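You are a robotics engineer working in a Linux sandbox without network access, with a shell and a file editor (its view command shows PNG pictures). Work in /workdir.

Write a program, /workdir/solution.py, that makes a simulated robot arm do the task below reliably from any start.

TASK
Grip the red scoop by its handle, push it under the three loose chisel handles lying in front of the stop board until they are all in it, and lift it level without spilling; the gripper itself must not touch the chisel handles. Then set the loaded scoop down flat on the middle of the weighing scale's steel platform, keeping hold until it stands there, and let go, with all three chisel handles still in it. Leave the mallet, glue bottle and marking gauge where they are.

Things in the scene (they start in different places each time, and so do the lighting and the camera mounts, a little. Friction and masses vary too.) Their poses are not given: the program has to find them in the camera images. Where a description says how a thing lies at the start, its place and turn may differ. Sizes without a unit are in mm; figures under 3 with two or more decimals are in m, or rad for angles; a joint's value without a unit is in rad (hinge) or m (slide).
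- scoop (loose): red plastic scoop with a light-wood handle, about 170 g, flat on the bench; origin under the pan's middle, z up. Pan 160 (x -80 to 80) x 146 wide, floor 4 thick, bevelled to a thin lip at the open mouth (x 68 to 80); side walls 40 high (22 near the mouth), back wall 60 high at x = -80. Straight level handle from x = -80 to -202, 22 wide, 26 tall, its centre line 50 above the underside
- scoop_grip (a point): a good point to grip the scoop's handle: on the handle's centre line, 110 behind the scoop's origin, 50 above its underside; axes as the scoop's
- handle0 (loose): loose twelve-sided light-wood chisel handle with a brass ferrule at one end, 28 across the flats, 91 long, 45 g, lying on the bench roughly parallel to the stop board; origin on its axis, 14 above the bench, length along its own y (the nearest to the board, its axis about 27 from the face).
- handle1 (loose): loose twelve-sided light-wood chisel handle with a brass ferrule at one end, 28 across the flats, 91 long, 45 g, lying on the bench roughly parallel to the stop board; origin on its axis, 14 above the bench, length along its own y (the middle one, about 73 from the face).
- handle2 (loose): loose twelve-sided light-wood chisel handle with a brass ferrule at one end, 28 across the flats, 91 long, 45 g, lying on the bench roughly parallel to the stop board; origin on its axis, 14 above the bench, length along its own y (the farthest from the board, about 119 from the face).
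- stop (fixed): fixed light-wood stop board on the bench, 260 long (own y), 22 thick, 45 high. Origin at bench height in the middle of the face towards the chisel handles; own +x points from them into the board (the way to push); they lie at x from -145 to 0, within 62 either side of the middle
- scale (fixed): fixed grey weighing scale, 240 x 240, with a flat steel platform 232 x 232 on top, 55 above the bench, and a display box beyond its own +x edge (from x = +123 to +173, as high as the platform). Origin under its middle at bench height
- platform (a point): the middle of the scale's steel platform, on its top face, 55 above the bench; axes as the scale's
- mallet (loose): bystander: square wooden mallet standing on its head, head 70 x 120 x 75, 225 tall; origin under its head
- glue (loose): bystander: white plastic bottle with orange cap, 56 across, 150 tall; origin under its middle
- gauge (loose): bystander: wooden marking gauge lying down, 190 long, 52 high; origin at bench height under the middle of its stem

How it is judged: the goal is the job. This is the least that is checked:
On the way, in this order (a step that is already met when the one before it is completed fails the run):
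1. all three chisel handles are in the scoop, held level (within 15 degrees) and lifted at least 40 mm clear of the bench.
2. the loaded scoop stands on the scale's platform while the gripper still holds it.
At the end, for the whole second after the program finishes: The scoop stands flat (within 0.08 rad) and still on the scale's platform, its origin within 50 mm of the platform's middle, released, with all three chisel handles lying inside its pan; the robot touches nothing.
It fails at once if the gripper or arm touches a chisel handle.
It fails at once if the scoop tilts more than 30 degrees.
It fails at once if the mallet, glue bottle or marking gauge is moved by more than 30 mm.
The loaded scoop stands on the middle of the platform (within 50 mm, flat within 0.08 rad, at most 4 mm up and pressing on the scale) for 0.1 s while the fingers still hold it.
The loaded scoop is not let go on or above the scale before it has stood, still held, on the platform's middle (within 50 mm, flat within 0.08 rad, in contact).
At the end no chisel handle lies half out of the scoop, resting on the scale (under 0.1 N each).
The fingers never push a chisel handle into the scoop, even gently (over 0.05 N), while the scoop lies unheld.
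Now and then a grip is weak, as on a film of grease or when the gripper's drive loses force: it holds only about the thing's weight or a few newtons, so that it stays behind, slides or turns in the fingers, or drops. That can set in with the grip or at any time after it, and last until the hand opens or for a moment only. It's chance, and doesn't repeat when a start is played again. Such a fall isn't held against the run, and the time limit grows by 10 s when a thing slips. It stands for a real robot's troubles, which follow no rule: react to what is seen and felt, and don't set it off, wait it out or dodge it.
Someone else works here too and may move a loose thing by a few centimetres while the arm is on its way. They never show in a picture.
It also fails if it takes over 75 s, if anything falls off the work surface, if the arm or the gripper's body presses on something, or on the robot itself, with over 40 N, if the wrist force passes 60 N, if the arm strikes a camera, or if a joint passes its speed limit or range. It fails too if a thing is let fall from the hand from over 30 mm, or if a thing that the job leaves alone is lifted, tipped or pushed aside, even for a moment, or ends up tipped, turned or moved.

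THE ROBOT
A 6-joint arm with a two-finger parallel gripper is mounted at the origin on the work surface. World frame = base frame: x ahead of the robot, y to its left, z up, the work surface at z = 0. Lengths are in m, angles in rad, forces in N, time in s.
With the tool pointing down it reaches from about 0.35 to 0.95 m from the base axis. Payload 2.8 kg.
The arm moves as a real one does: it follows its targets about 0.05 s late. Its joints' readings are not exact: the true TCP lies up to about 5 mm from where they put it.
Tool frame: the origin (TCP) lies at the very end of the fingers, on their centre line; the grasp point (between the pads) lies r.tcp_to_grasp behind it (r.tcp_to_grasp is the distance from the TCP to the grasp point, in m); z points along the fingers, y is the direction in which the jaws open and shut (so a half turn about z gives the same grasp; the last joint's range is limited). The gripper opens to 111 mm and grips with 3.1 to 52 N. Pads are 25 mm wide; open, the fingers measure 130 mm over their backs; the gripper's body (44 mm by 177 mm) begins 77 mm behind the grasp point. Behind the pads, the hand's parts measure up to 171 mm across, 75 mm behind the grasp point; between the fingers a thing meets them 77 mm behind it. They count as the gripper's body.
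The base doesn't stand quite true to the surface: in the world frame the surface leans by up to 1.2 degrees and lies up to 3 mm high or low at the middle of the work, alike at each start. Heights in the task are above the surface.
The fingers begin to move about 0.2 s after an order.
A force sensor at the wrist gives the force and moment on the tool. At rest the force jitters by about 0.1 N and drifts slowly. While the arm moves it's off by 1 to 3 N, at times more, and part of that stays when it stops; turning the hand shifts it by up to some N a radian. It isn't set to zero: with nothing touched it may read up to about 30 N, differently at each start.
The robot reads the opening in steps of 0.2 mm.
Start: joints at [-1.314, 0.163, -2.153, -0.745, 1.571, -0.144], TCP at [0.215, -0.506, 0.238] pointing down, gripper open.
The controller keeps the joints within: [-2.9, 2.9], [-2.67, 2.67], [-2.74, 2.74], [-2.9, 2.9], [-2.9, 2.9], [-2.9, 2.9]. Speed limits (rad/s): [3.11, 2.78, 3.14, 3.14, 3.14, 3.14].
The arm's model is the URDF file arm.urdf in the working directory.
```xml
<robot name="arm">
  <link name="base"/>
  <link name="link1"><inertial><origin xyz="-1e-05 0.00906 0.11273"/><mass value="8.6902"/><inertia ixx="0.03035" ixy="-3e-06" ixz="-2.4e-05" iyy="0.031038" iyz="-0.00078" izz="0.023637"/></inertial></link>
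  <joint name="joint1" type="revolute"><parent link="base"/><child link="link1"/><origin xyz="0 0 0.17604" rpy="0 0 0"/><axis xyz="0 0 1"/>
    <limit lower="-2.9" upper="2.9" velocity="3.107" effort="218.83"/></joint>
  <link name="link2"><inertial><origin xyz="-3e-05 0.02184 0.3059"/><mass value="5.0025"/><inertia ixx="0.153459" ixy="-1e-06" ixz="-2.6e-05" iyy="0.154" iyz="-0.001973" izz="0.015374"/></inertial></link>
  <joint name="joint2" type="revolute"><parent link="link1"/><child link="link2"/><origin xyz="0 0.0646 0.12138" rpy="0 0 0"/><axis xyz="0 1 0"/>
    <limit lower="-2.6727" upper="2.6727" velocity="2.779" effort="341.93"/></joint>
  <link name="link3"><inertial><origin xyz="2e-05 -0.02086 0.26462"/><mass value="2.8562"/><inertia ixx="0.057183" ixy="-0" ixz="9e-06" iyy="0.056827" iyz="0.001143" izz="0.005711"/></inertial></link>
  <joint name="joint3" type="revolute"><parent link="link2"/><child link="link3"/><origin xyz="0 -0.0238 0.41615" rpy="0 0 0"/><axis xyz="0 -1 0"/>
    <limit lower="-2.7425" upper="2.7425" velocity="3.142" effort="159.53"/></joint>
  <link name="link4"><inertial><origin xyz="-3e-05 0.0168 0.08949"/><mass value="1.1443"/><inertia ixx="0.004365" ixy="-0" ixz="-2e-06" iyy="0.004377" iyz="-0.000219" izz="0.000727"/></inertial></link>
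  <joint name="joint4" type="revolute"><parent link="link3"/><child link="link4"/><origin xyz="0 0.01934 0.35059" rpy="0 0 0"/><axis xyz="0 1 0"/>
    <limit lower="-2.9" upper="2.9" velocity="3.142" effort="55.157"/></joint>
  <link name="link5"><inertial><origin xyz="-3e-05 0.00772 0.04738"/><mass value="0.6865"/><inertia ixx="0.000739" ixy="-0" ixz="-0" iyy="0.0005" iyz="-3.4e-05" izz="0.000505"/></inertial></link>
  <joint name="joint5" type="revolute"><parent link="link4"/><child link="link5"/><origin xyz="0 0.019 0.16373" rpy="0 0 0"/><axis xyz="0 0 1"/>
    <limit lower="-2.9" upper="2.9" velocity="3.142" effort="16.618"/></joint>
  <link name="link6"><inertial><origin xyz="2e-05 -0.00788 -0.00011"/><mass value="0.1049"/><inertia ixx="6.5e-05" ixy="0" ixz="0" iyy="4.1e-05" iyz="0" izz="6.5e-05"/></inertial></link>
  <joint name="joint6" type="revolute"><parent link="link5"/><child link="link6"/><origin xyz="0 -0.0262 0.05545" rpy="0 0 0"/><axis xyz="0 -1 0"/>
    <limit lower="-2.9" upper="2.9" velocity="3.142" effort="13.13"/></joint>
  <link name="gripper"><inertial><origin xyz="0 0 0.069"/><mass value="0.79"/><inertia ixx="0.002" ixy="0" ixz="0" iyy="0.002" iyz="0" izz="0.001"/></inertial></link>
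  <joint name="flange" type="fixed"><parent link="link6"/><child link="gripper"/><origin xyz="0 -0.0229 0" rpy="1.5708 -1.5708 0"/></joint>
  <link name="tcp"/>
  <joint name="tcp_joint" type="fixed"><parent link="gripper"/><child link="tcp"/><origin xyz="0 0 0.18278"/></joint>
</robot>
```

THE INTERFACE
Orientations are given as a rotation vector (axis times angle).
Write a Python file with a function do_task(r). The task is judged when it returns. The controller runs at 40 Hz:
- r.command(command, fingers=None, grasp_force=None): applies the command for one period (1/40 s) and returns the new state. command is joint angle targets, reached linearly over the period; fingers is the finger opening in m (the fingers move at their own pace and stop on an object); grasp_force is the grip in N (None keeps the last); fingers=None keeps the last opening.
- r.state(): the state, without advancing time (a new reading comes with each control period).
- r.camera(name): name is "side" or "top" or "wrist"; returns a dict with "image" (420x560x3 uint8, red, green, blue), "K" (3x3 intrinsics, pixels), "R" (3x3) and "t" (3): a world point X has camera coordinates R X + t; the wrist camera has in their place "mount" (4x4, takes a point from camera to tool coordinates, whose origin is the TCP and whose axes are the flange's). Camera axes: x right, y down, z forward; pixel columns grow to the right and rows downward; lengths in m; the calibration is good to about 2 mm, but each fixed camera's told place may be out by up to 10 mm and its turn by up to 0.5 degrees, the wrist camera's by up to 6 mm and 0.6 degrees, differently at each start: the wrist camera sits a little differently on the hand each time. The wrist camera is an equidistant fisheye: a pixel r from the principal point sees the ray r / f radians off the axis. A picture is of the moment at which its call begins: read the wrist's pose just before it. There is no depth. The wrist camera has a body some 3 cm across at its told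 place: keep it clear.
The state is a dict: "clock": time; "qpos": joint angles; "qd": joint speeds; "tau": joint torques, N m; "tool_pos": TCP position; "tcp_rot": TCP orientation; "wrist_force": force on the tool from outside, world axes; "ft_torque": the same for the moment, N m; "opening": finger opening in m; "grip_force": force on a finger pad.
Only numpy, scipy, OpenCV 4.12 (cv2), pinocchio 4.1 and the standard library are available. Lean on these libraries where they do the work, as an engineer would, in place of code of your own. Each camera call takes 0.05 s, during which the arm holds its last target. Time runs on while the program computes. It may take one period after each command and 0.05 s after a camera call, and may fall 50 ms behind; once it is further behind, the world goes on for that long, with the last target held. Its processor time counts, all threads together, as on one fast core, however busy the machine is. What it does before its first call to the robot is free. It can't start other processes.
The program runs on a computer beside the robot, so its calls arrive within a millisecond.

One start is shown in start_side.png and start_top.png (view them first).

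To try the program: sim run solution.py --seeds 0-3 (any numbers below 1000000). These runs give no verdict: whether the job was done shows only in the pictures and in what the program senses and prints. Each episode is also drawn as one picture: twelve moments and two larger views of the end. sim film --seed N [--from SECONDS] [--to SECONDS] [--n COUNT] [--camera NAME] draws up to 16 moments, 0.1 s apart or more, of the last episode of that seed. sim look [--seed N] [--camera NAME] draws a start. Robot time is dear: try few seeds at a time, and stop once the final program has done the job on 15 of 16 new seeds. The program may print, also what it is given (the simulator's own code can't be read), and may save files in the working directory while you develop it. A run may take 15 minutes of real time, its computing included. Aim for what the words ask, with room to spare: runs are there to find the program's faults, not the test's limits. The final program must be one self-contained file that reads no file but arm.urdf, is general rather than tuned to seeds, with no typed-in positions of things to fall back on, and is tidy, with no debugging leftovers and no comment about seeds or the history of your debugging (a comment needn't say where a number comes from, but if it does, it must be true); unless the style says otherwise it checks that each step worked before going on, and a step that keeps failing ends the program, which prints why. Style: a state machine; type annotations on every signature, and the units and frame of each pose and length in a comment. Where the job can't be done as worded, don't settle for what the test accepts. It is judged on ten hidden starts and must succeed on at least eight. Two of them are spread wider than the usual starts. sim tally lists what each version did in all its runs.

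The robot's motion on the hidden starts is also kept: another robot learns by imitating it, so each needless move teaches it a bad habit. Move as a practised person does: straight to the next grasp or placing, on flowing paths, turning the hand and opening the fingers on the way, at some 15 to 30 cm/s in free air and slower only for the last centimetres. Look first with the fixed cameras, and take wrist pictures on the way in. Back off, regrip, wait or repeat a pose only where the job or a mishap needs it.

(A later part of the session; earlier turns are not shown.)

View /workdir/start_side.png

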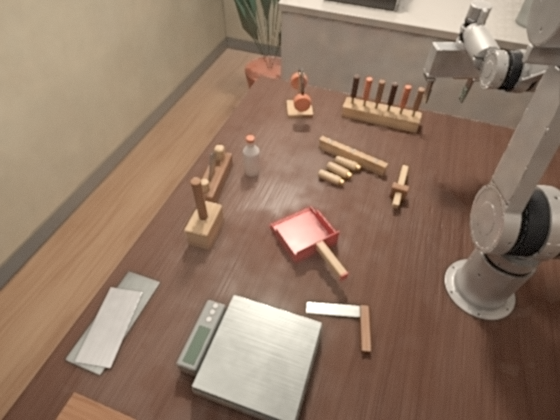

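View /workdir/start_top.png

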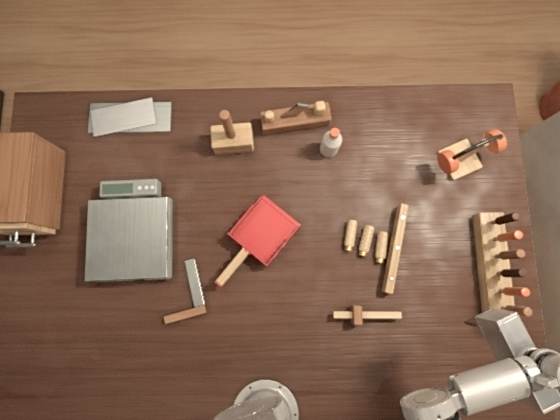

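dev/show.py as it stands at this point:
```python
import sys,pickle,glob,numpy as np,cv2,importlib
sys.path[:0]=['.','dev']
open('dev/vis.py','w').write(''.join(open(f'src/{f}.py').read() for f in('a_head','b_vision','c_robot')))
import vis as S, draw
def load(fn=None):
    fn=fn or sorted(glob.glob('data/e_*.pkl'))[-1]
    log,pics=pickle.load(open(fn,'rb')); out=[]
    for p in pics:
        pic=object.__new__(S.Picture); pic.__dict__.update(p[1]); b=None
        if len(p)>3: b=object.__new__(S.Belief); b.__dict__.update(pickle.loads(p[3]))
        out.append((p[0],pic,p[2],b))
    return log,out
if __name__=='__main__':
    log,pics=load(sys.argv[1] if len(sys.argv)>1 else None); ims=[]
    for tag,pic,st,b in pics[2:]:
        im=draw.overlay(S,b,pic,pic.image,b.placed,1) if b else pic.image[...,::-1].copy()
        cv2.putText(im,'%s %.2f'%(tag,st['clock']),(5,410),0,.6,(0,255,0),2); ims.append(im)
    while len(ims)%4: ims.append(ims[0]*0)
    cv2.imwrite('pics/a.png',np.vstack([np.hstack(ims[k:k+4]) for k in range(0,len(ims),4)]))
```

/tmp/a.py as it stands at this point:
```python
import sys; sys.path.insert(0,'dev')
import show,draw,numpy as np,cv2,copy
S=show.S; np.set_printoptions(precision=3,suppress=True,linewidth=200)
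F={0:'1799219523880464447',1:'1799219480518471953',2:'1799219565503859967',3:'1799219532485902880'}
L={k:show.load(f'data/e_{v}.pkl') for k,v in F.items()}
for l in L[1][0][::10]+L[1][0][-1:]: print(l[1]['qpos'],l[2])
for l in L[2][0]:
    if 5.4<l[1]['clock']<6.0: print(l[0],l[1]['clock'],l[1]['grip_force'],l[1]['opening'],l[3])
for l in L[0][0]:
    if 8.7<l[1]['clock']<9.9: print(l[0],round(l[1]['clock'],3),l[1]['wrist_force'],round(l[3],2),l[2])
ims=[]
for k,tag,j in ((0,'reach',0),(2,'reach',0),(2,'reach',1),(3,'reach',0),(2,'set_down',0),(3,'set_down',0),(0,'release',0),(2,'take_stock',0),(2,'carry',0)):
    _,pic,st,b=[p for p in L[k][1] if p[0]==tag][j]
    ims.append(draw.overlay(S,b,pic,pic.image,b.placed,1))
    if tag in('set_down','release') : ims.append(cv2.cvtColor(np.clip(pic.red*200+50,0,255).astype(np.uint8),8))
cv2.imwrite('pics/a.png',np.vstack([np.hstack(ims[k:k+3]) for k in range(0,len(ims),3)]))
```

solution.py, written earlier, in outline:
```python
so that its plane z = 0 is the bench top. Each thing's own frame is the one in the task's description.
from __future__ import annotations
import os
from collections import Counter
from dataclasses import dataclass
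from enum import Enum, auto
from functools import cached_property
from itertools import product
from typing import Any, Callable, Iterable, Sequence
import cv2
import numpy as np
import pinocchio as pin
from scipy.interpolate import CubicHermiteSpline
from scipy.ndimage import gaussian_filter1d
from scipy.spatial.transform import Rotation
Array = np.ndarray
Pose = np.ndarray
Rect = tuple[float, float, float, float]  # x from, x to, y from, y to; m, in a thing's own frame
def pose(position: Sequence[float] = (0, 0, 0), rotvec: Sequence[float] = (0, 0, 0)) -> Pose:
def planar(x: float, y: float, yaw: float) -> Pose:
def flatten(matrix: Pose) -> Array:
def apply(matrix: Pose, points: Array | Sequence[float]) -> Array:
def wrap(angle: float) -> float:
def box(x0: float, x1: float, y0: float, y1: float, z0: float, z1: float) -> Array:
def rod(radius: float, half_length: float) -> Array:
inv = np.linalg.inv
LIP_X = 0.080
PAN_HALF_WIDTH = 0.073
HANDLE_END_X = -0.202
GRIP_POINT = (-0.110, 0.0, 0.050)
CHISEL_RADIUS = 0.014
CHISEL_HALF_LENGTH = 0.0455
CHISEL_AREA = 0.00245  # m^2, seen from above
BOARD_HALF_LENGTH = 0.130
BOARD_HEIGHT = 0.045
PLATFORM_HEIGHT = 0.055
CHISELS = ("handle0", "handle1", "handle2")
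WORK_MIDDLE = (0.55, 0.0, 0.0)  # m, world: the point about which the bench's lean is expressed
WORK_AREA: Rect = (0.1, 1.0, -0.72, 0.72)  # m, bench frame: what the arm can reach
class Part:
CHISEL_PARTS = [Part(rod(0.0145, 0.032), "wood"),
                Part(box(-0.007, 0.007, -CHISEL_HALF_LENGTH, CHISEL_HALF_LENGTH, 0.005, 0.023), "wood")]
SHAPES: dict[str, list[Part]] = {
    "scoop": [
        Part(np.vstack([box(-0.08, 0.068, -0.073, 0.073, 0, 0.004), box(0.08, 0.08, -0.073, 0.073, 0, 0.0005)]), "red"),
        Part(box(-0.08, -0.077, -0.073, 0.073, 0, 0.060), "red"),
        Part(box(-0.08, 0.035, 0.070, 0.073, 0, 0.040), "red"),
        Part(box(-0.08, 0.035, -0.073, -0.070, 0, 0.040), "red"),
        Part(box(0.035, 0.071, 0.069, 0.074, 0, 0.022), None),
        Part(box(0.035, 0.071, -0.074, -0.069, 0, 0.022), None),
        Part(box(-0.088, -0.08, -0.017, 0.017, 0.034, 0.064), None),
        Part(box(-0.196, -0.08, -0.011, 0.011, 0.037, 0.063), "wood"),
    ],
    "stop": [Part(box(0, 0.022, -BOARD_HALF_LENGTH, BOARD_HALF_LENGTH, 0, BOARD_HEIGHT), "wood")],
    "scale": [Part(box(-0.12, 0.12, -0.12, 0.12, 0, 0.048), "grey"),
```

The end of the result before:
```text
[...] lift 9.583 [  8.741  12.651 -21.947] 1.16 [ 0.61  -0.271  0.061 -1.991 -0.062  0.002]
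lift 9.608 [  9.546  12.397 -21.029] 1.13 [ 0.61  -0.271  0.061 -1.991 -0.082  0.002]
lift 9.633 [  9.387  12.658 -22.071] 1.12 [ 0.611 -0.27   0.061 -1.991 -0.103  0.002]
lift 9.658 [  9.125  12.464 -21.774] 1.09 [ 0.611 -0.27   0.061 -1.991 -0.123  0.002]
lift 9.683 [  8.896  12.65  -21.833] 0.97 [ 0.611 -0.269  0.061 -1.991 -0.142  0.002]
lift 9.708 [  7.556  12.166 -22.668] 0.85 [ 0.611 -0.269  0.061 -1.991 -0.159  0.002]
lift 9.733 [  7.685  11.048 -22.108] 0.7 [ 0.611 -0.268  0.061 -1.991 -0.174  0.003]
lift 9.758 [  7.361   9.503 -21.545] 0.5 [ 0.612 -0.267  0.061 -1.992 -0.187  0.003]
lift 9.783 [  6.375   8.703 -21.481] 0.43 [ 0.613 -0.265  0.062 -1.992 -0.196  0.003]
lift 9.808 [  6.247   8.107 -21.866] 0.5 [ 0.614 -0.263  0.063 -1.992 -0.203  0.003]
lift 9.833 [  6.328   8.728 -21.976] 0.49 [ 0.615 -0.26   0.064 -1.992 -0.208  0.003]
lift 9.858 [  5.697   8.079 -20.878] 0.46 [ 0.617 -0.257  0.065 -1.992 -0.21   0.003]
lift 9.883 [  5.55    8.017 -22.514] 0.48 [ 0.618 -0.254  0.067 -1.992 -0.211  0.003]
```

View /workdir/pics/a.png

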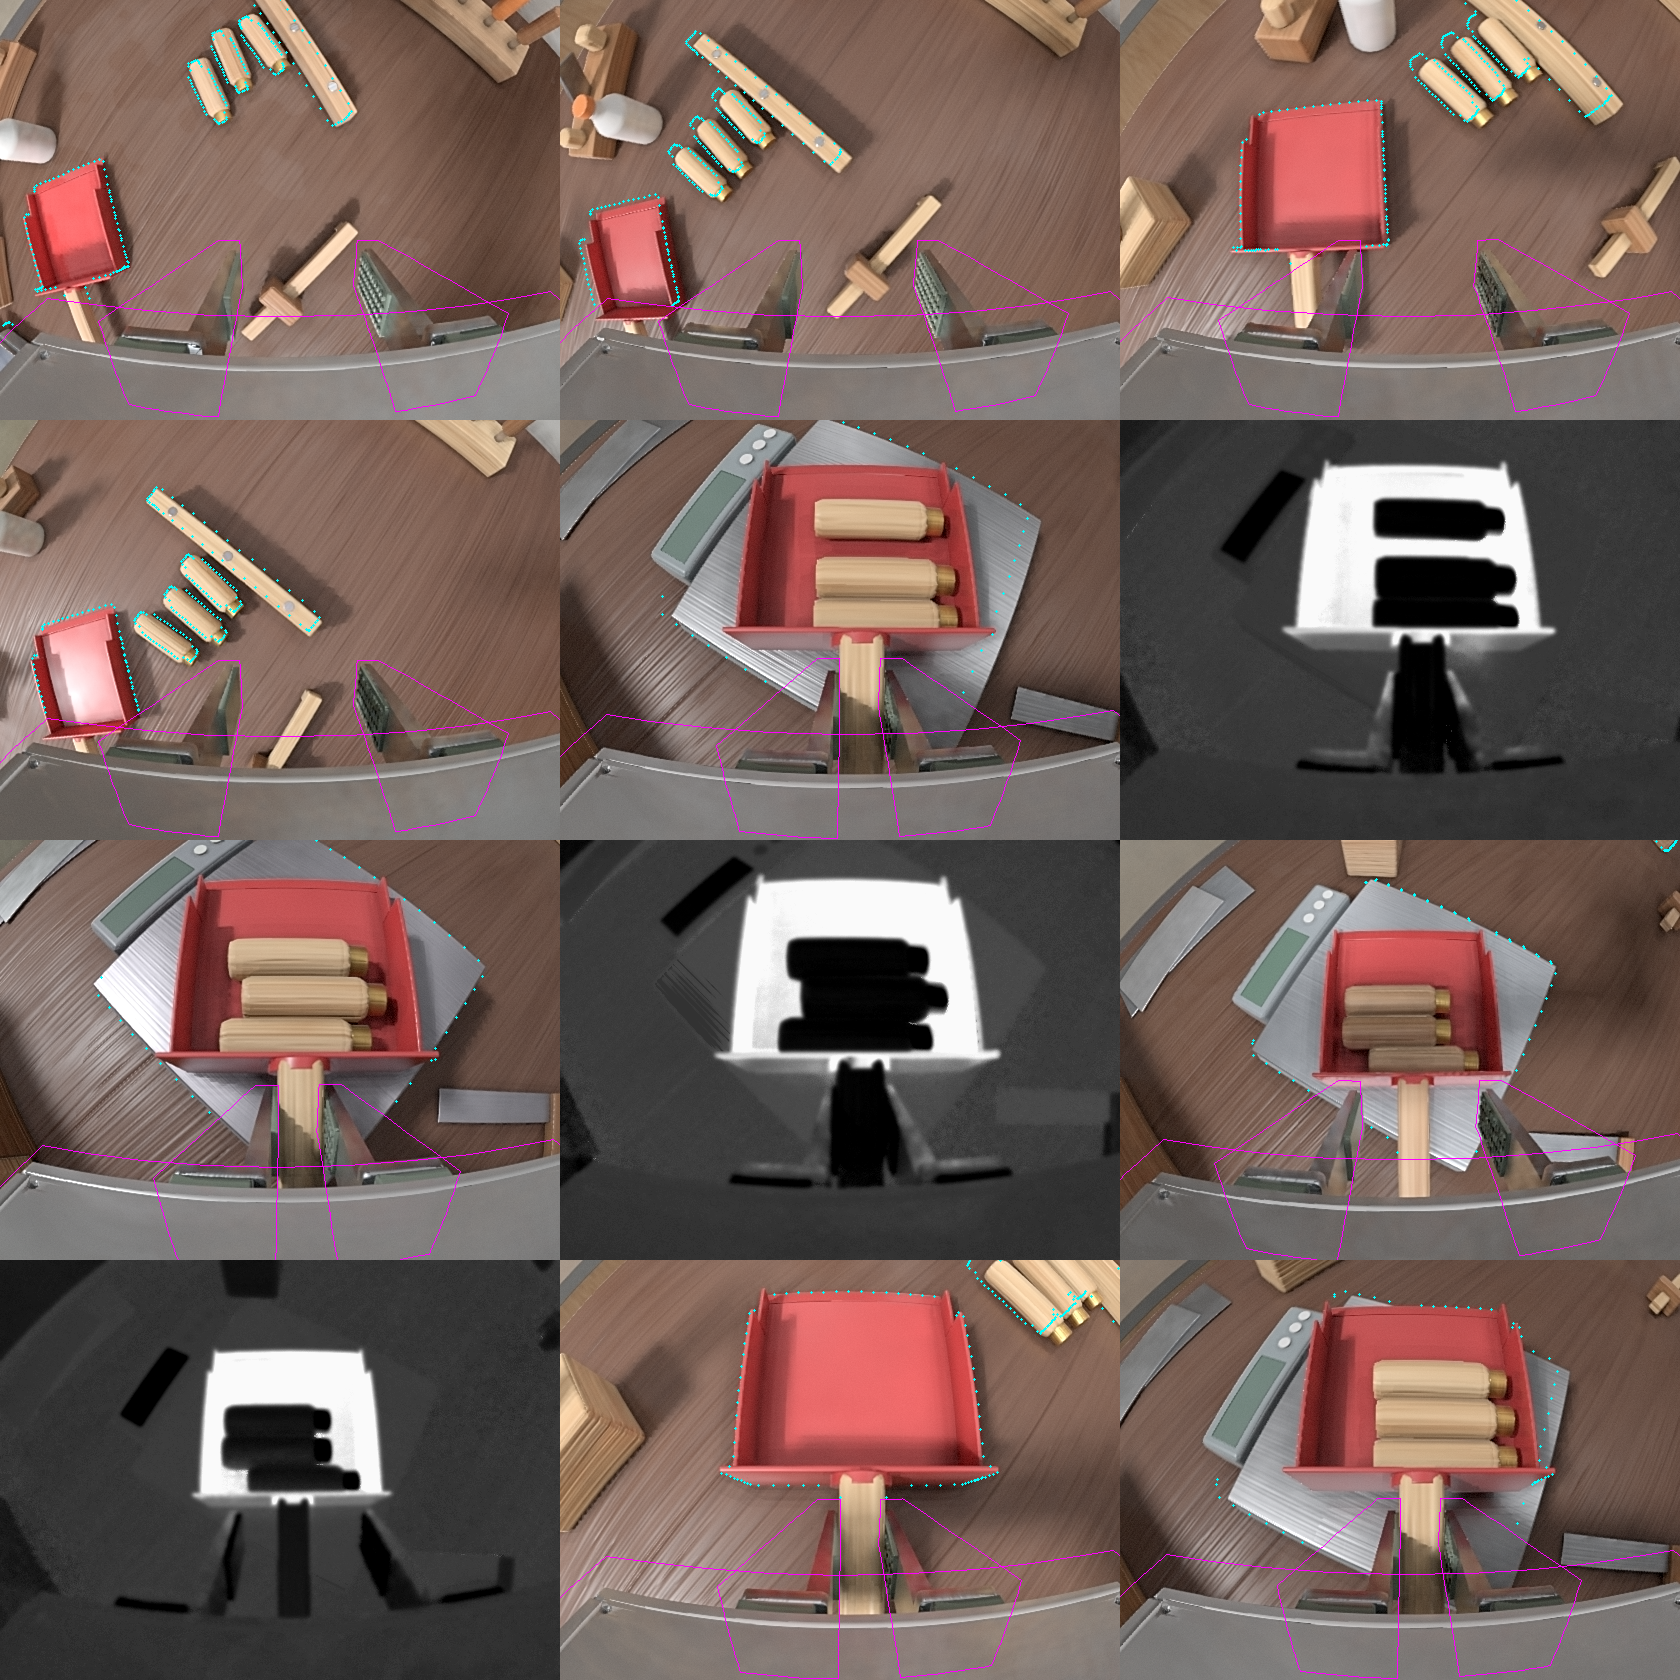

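```bash
cd /workdir; cat > /tmp/a.py <<'E'
import sys; sys.path.insert(0,'dev')
import show,draw,numpy as np,cv2,copy
S=show.S; np.set_printoptions(precision=1,suppress=True,linewidth=220)
F={0:'1799219523880464447',1:'1799219480518471953',2:'1799219565503859967',3:'1799219532485902880'}
L={k:show.load(f'data/e_{v}.pkl') for k,v in F.items()}
f=np.array([np.cos(-1.991),np.sin(-1.991),0]); p0=None
for l in L[0][0]:
    if 8.4<l[1]['clock']<9.6:
        T=S.pose(l[1]['tool_pos'],l[1]['tcp_rot']); g=S.apply(T,(0,0,-.0115)); p0=l[2][:3] if p0 is None else p0
        print(l[0],round(l[1]['clock'],3),'cmd %.2f meas %.2f  z %.2f %.2f'%((l[2][:3]-p0)@f*1e3,(g-p0)@f*1e3,l[2][2]*1e3,g[2]*1e3),round(l[1]['wrist_force']@f,1),round(l[3],2))
fe=S.find_edges; H=[]
def g(*a):
    o=fe(*a); H.append((a,o)); return o
S.find_edges=g; rows=[]
for k,tag,n,re in ((3,'reach','stop',10),(2,'reach','stop',16),(3,'set_down','scoop',20),(0,'release','scoop',24)):
    _,pic,st,b=[p for p in L[k][1] if p[0]==tag][0]; H.clear(); print(b.fit(pic,n,re,.5)); ims=[]
    for a,o in (H[0],H[-1]):
        im=cv2.resize(pic.image[...,::-1],None,fx=2,fy=2)
        for u,nn,d in zip(a[1],a[2],o[0]):
            cv2.circle(im,tuple((u*2).astype(int).tolist()),2,(0,0,255) if np.isnan(d) else (255,255,0),-1)
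            if np.isfinite(d): cv2.line(im,tuple((u*2).astype(int).tolist()),tuple(((u+nn*d)*2).astype(int).tolist()),(0,255,0))
        ims.append(im[20:520,200:920])
    rows.append(np.hstack(ims))
cv2.imwrite('pics/a.png',np.vstack(rows))
E
python /tmp/a.py; sim film --seed 2 --from 4.8 --to 6.0 --n 12 --camera top
```

View /workdir/pics/a.png

```text
push 8.408 cmd 0.00 meas -0.91  z 61.61 65.05 -11.3 0.56
push 8.433 cmd 0.43 meas -0.13  z 61.61 65.12 -11.0 0.6
push 8.458 cmd 0.81 meas 0.38  z 61.61 65.05 -11.8 0.61
push 8.483 cmd 1.14 meas 0.79  z 61.61 64.80 -11.5 0.54
push 8.508 cmd 1.41 meas 1.06  z 61.61 64.54 -12.3 0.55
push 8.533 cmd 1.64 meas 1.29  z 61.61 64.26 -12.0 0.5
push 8.558 cmd 1.87 meas 1.47  z 61.61 63.95 -11.6 0.5
push 8.583 cmd 2.09 meas 1.61  z 61.61 63.68 -11.8 0.48
push 8.608 cmd 2.32 meas 1.76  z 61.61 63.44 -11.3 0.5
push 8.633 cmd 2.54 meas 1.87  z 61.62 63.22 -11.2 0.48
push 8.658 cmd 2.77 meas 2.06  z 61.62 63.08 -11.4 0.51
push 8.683 cmd 2.99 meas 2.25  z 61.62 62.96 -11.6 0.47
push 8.708 cmd 3.22 meas 2.46  z 61.62 62.90 -11.5 0.44
push 8.733 cmd 3.44 meas 2.68  z 61.62 62.89 -12.0 0.44
push 8.758 cmd 3.67 meas 2.90  z 61.62 62.87 -12.2 0.44
push 8.783 cmd 3.89 meas 3.13  z 61.62 62.87 -12.1 0.43
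push 8.808 cmd 4.12 meas 3.40  z 61.62 62.81 -11.8 0.42
push 8.833 cmd 4.34 meas 3.65  z 61.62 62.68 -11.8 0.37
push 8.858 cmd 4.57 meas 3.90  z 61.62 62.53 -11.7 0.33
push 8.883 cmd 4.79 meas 4.15  z 61.62 62.47 -12.0 0.32
push 8.908 cmd 5.02 meas 4.40  z 61.63 62.37 -11.7 0.3
push 8.933 cmd 5.24 meas 4.65  z 61.63 62.33 -11.8 0.28
push 8.958 cmd 5.47 meas 4.89  z 61.63 62.29 -11.6 0.26
push 8.983 cmd 5.69 meas 5.13  z 61.63 62.27 -11.7 0.28
push 9.008 cmd 5.92 meas 5.37  z 61.63 62.23 -12.0 0.26
push 9.033 cmd 6.14 meas 5.61  z 61.63 62.20 -11.7 0.24
push 9.058 cmd 6.37 meas 5.85  z 61.63 62.14 -11.6 0.22
push 9.083 cmd 6.59 meas 6.06  z 61.63 62.13 -11.4 0.2
push 9.108 cmd 6.82 meas 6.29  z 61.63 62.10 -11.8 0.22
push 9.133 cmd 7.04 meas 6.53  z 61.63 62.03 -12.0 0.2
push 9.158 cmd 7.27 meas 6.77  z 61.63 62.01 -12.3 0.2
push 9.183 cmd 7.49 meas 7.02  z 61.64 61.98 -12.2 0.2
push 9.208 cmd 7.72 meas 7.11  z 61.64 61.94 -16.3 0.6
push 9.233 cmd 7.94 meas 7.15  z 61.64 61.92 -19.4 0.82
lift 9.258 cmd 7.45 meas 7.15  z 61.64 61.92 -19.5 0.84
lift 9.283 cmd 7.17 meas 7.15  z 61.64 61.95 -19.6 0.83
lift 9.308 cmd 6.57 meas 7.13  z 61.64 61.93 -19.4 0.81
lift 9.333 cmd 5.74 meas 7.15  z 61.64 61.94 -19.6 0.83
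lift 9.358 cmd 4.87 meas 7.15  z 61.64 61.94 -19.6 0.82
lift 9.383 cmd 4.17 meas 7.15  z 61.64 61.93 -19.7 0.82
lift 9.408 cmd 3.69 meas 7.16  z 61.64 61.94 -19.1 0.81
lift 9.433 cmd 3.32 meas 7.19  z 61.64 62.04 -19.6 0.88
lift 9.458 cmd 2.84 meas 7.23  z 61.64 62.20 -19.8 1.22
lift 9.483 cmd 2.26 meas 7.31  z 61.63 62.34 -17.7 1.29
lift 9.508 cmd 1.55 meas 7.48  z 61.62 62.54 -16.7 1.15
lift 9.533 cmd 0.78 meas 7.66  z 61.59 62.71 -16.2 1.18
lift 9.558 cmd -0.03 meas 7.64  z 61.54 62.48 -15.3 1.25
lift 9.583 cmd -0.83 meas 7.30  z 61.47 62.05 -15.1 1.16
False
True
False
True
picture: /workdir/pics/part_0_2.png
```

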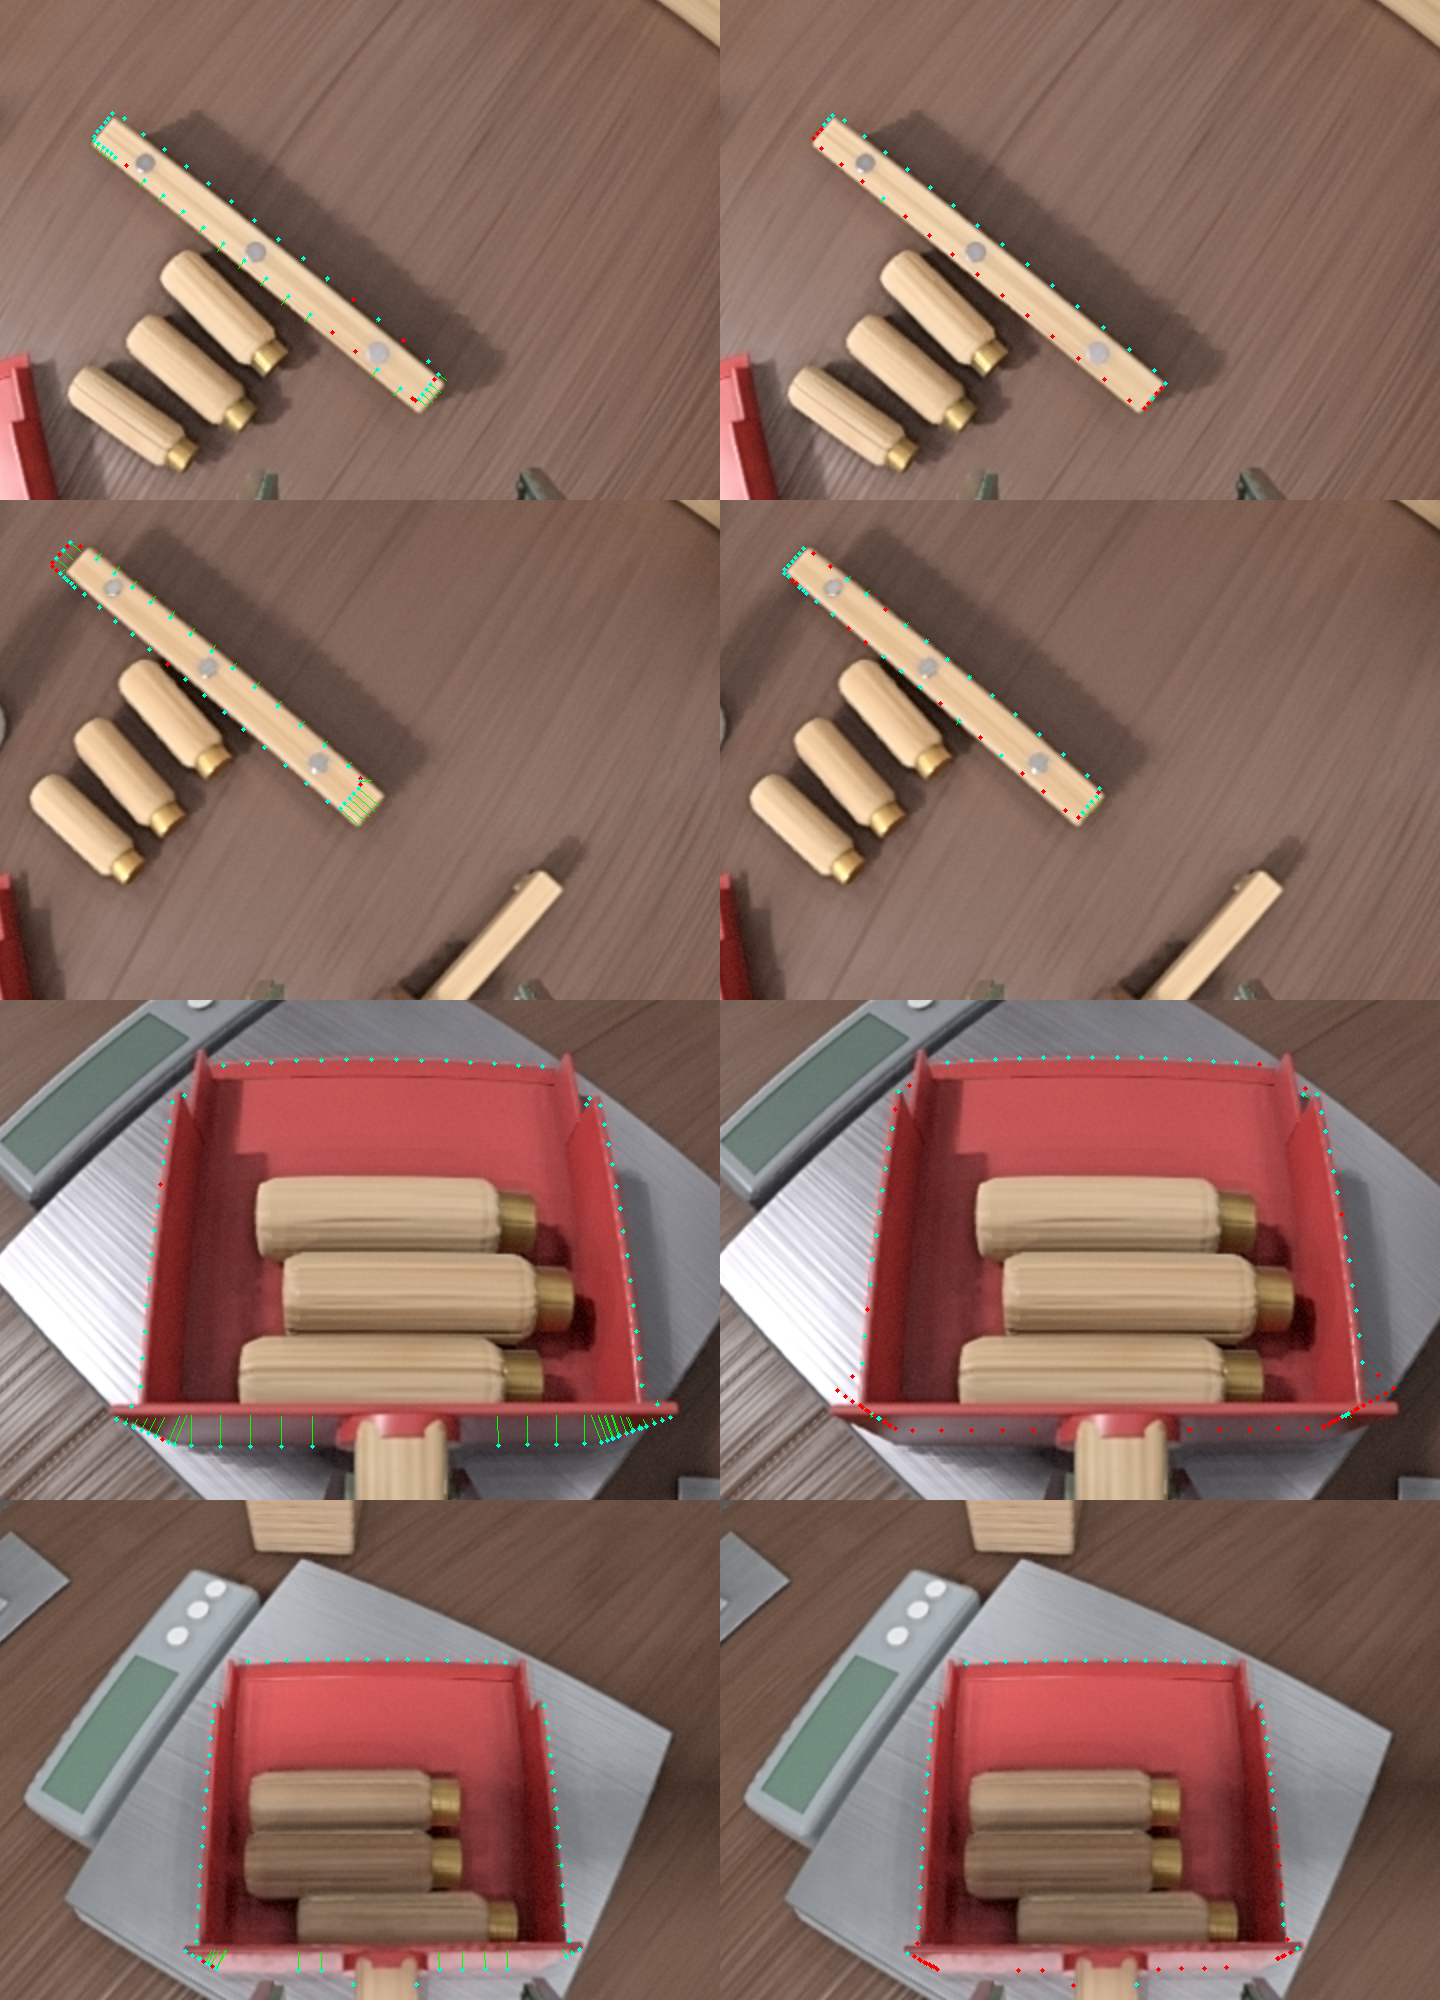

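```bash
cd /workdir; cat > dev/trk.py <<'E'
import sys; sys.path.insert(0,'dev')
import show,plot,numpy as np,pinocchio as pin
S=show.S
log,pics=show.load(sys.argv[1]); b=pics[-1][3]
m=pin.buildModelFromUrdf('arm.urdf'); d=m.createData(); f=m.getFrameId('tcp')
A=object.__new__(S.Arm); A.tool_to_stance=S.pose(np.negative(S.GRIP_POINT))@S.inv(b.intended_hold)
Q=[]
for l in log:
    q=l[1]['qpos'].copy(); T=A.tool_of(l[2])
    for _ in range(4):
        J=pin.computeFrameJacobian(m,d,q,f,pin.LOCAL_WORLD_ALIGNED); n=pin.updateFramePlacement(m,d,f)
        q+=np.linalg.solve(J,np.r_[T[:3,3]-n.translation,pin.log3(T[:3,:3]@n.rotation.T)])
    Q.append(q)
Q=np.array(Q); t=np.array([l[1]['clock'] for l in log]); q=np.array([l[1]['qpos'] for l in log]); qd=np.array([l[1]['qd'] for l in log])
e=np.vstack([Q[:2],Q[:-2]])-q
k=t>3.5
plot.plot(t[k],{f'j{j+1} err mrad / qd*20':np.c_[np.clip(e[k,j]*1e3,-12,12),np.clip(qd[k,j]*20,-12,12)] for j in range(6)},[l[0] for l,a in zip(log,k) if a],'pics/b.png',H=250)
E
python dev/trk.py data/e_1799219523880464447.pkl
```

View /workdir/pics/b.png

View /workdir/pics/part_0_2.png

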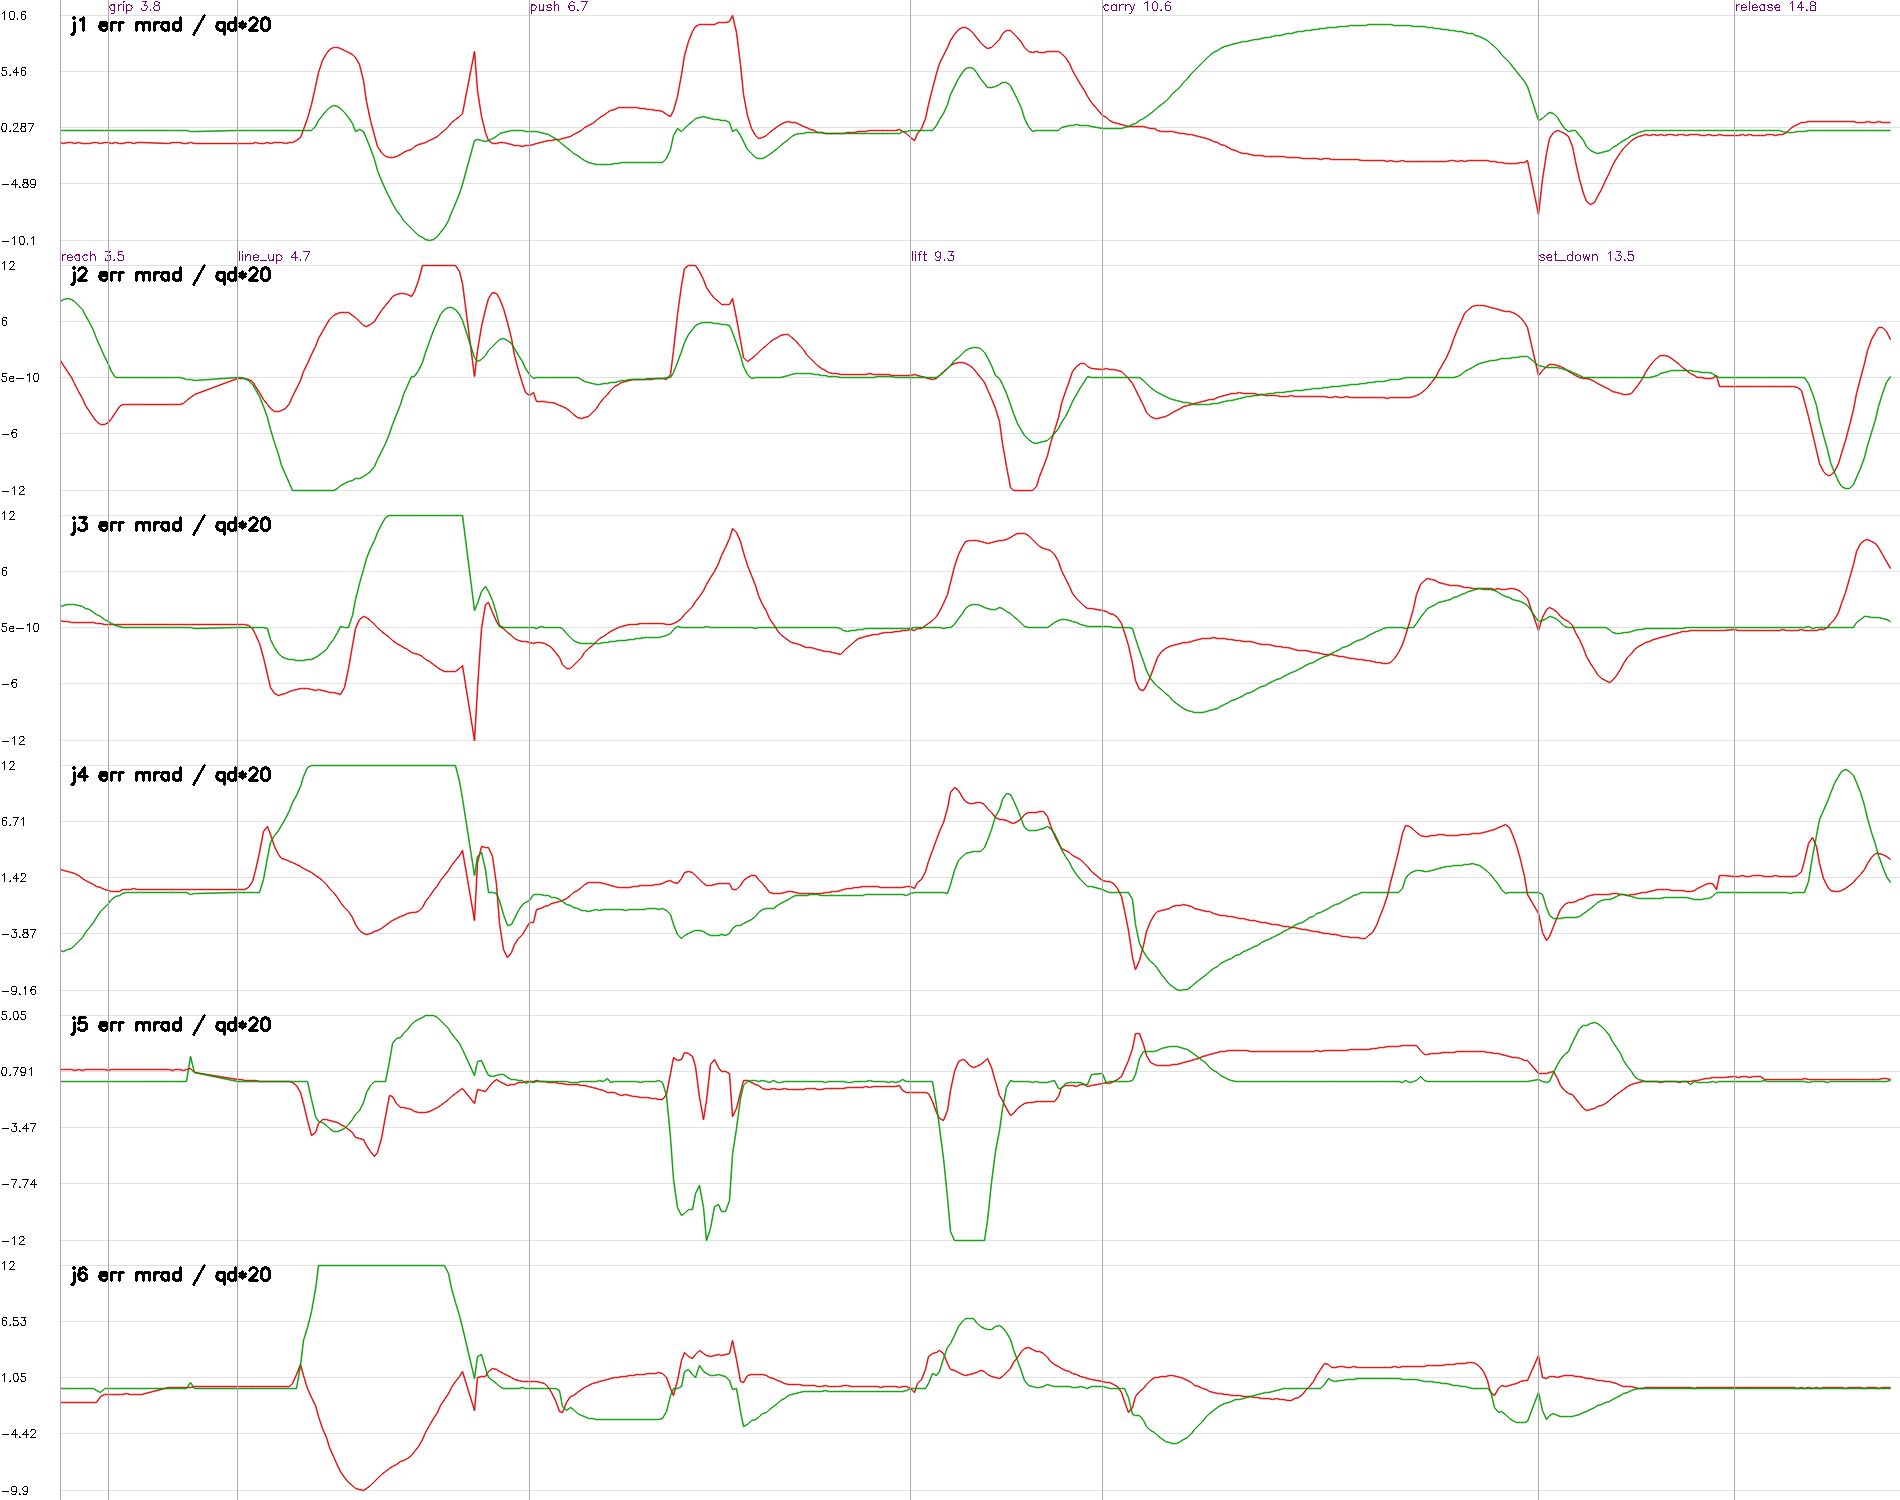

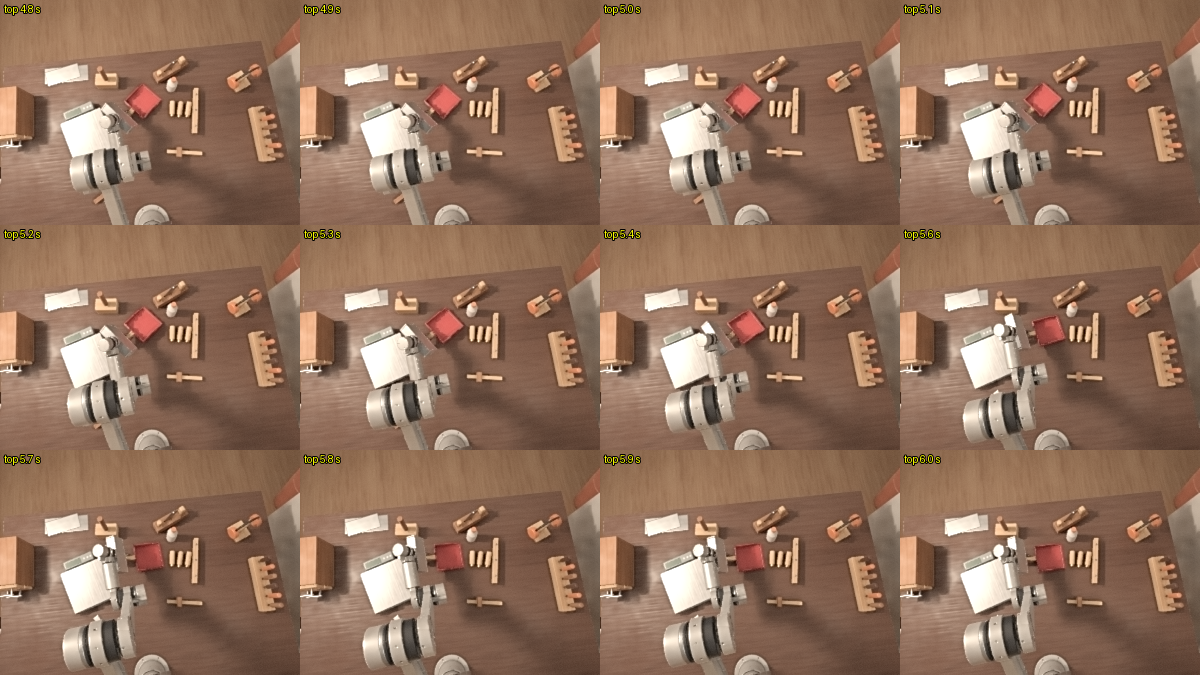

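```bash
cd /workdir; sim film --seed 0 --from 5.2 --to 7.6 --n 4 --camera side; cat > /tmp/a.py <<'E'
import sys; sys.path[:0]=['dev','.']
import show,numpy as np,pickle
import solution as S
np.set_printoptions(precision=3,suppress=True,linewidth=220)
class R:
    tcp_to_grasp=.0115
    def __init__(s,d): s.d=d
    def state(s): return s.d['state']
    def camera(s,n): return s.d[n]
for i in range(12):
    J=S.Job(R(pickle.load(open(f'data/s{i}.pkl','rb')))); J.survey(); P=J.planner(); mg=np.array([o.margin for o in P.obstacles])
    g=J.grip_stance(); J.arm.base=g; J.belief.holding=True
    path=S.path_to_board(J.push_start()); st=np.array([g]+[J.stance_at_lip(p,0,.04) for p in path[::4]])
    G=(P.slack(st)+mg)[:,:8]*1000
    print(i,'r',np.hypot(*g[:2]).round(2),'yaw',g[3].round(2),'grip',G[0].round(),'start',G[1].round(),'push',G[1:].min(0).round()[:5])
E
python /tmp/a.py
```

View /workdir/pics/film_21_0.png

```text
picture: /workdir/pics/part_1_0.png
0 r 0.55 yaw -0.67 grip [ 93. 127.  11. 137. 162. 300.  82. 181.] start [119. 125. -12. 190. 171. 148. 246. 288.] push [119. 125. -12. 170. 164.]
1 r 0.47 yaw -0.79 grip [120. 168.  68. 156. 191. 170.  54. 253.] start [153. 193.  42. 120. 147. 148.  69. 258.] push [143. 183.   4. 119. 147.]
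2 r 0.59 yaw -0.86 grip [ 94. 137.  62. 215. 237. 192.  36. 105.] start [ 73.  74.  16. 171. 160. 149.  98. 133.] push [ 73.  74.  14. 164. 145.]
3 r 0.51 yaw -0.77 grip [143. 182.  98. 132. 130. 141.  93. 150.] start [156. 158. 194. 114.  95. 154.  56. 129.] push [156. 158. 179.  94.  86.]
4 r 0.51 yaw -0.51 grip [ 56.  95. 121. 168. 202. 175. 100. 212.] start [-27.  -9.  40. 178. 186. 148. 118. 144.] push [-27.  -9.  23. 140. 121.]
5 r 0.46 yaw -0.96 grip [189. 211. 202. 150. 147. 187.  55. 258.] start [ 51.  41.  36. 226. 207. 151.  38. 120.] push [ 51.  41.  36. 181. 168.]
6 r 0.56 yaw -0.65 grip [ 43.  77.  48. 168. 175. 281.  30. 171.] start [112. 104.  73.  87.  77. 153. 114. 222.] push [112. 104.  56.  72.  77.]
7 r 0.59 yaw -0.21 grip [ 54.  98.  46. 216. 198. 250. 189. 257.] start [ 78.  81.   5. 187. 176. 149. 267. 295.] push [ 78.  81. -12. 121. 144.]
8 r 0.44 yaw -0.48 grip [ 88. 135. 104. 146. 186. 161.  81. 212.] start [165. 178. 171.  72. 107. 149.  47. 188.] push [165. 178. 163.  67.  79.]
9 r 0.58 yaw -0.41 grip [103. 140.  37. 175. 212. 210.  48. 189.] start [139. 150.   8. 189. 193. 153.  26. 159.] push [139. 150.   8. 189. 187.]
10 r 0.47 yaw -0.28 grip [ 96. 119.  90. 109. 149. 220.  90. 256.] start [ 68.  62.  32. 139. 135. 153. 104. 197.] push [ 68.  62.  28. 138. 129.]
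11 r 0.6 yaw -0.55 grip [156. 188.  83. 305. 345. 129. 142. 193.] start [181. 191. 303. 224. 268. 149.  -7. 150.] push [181. 191. 302. 110. 152.]
```

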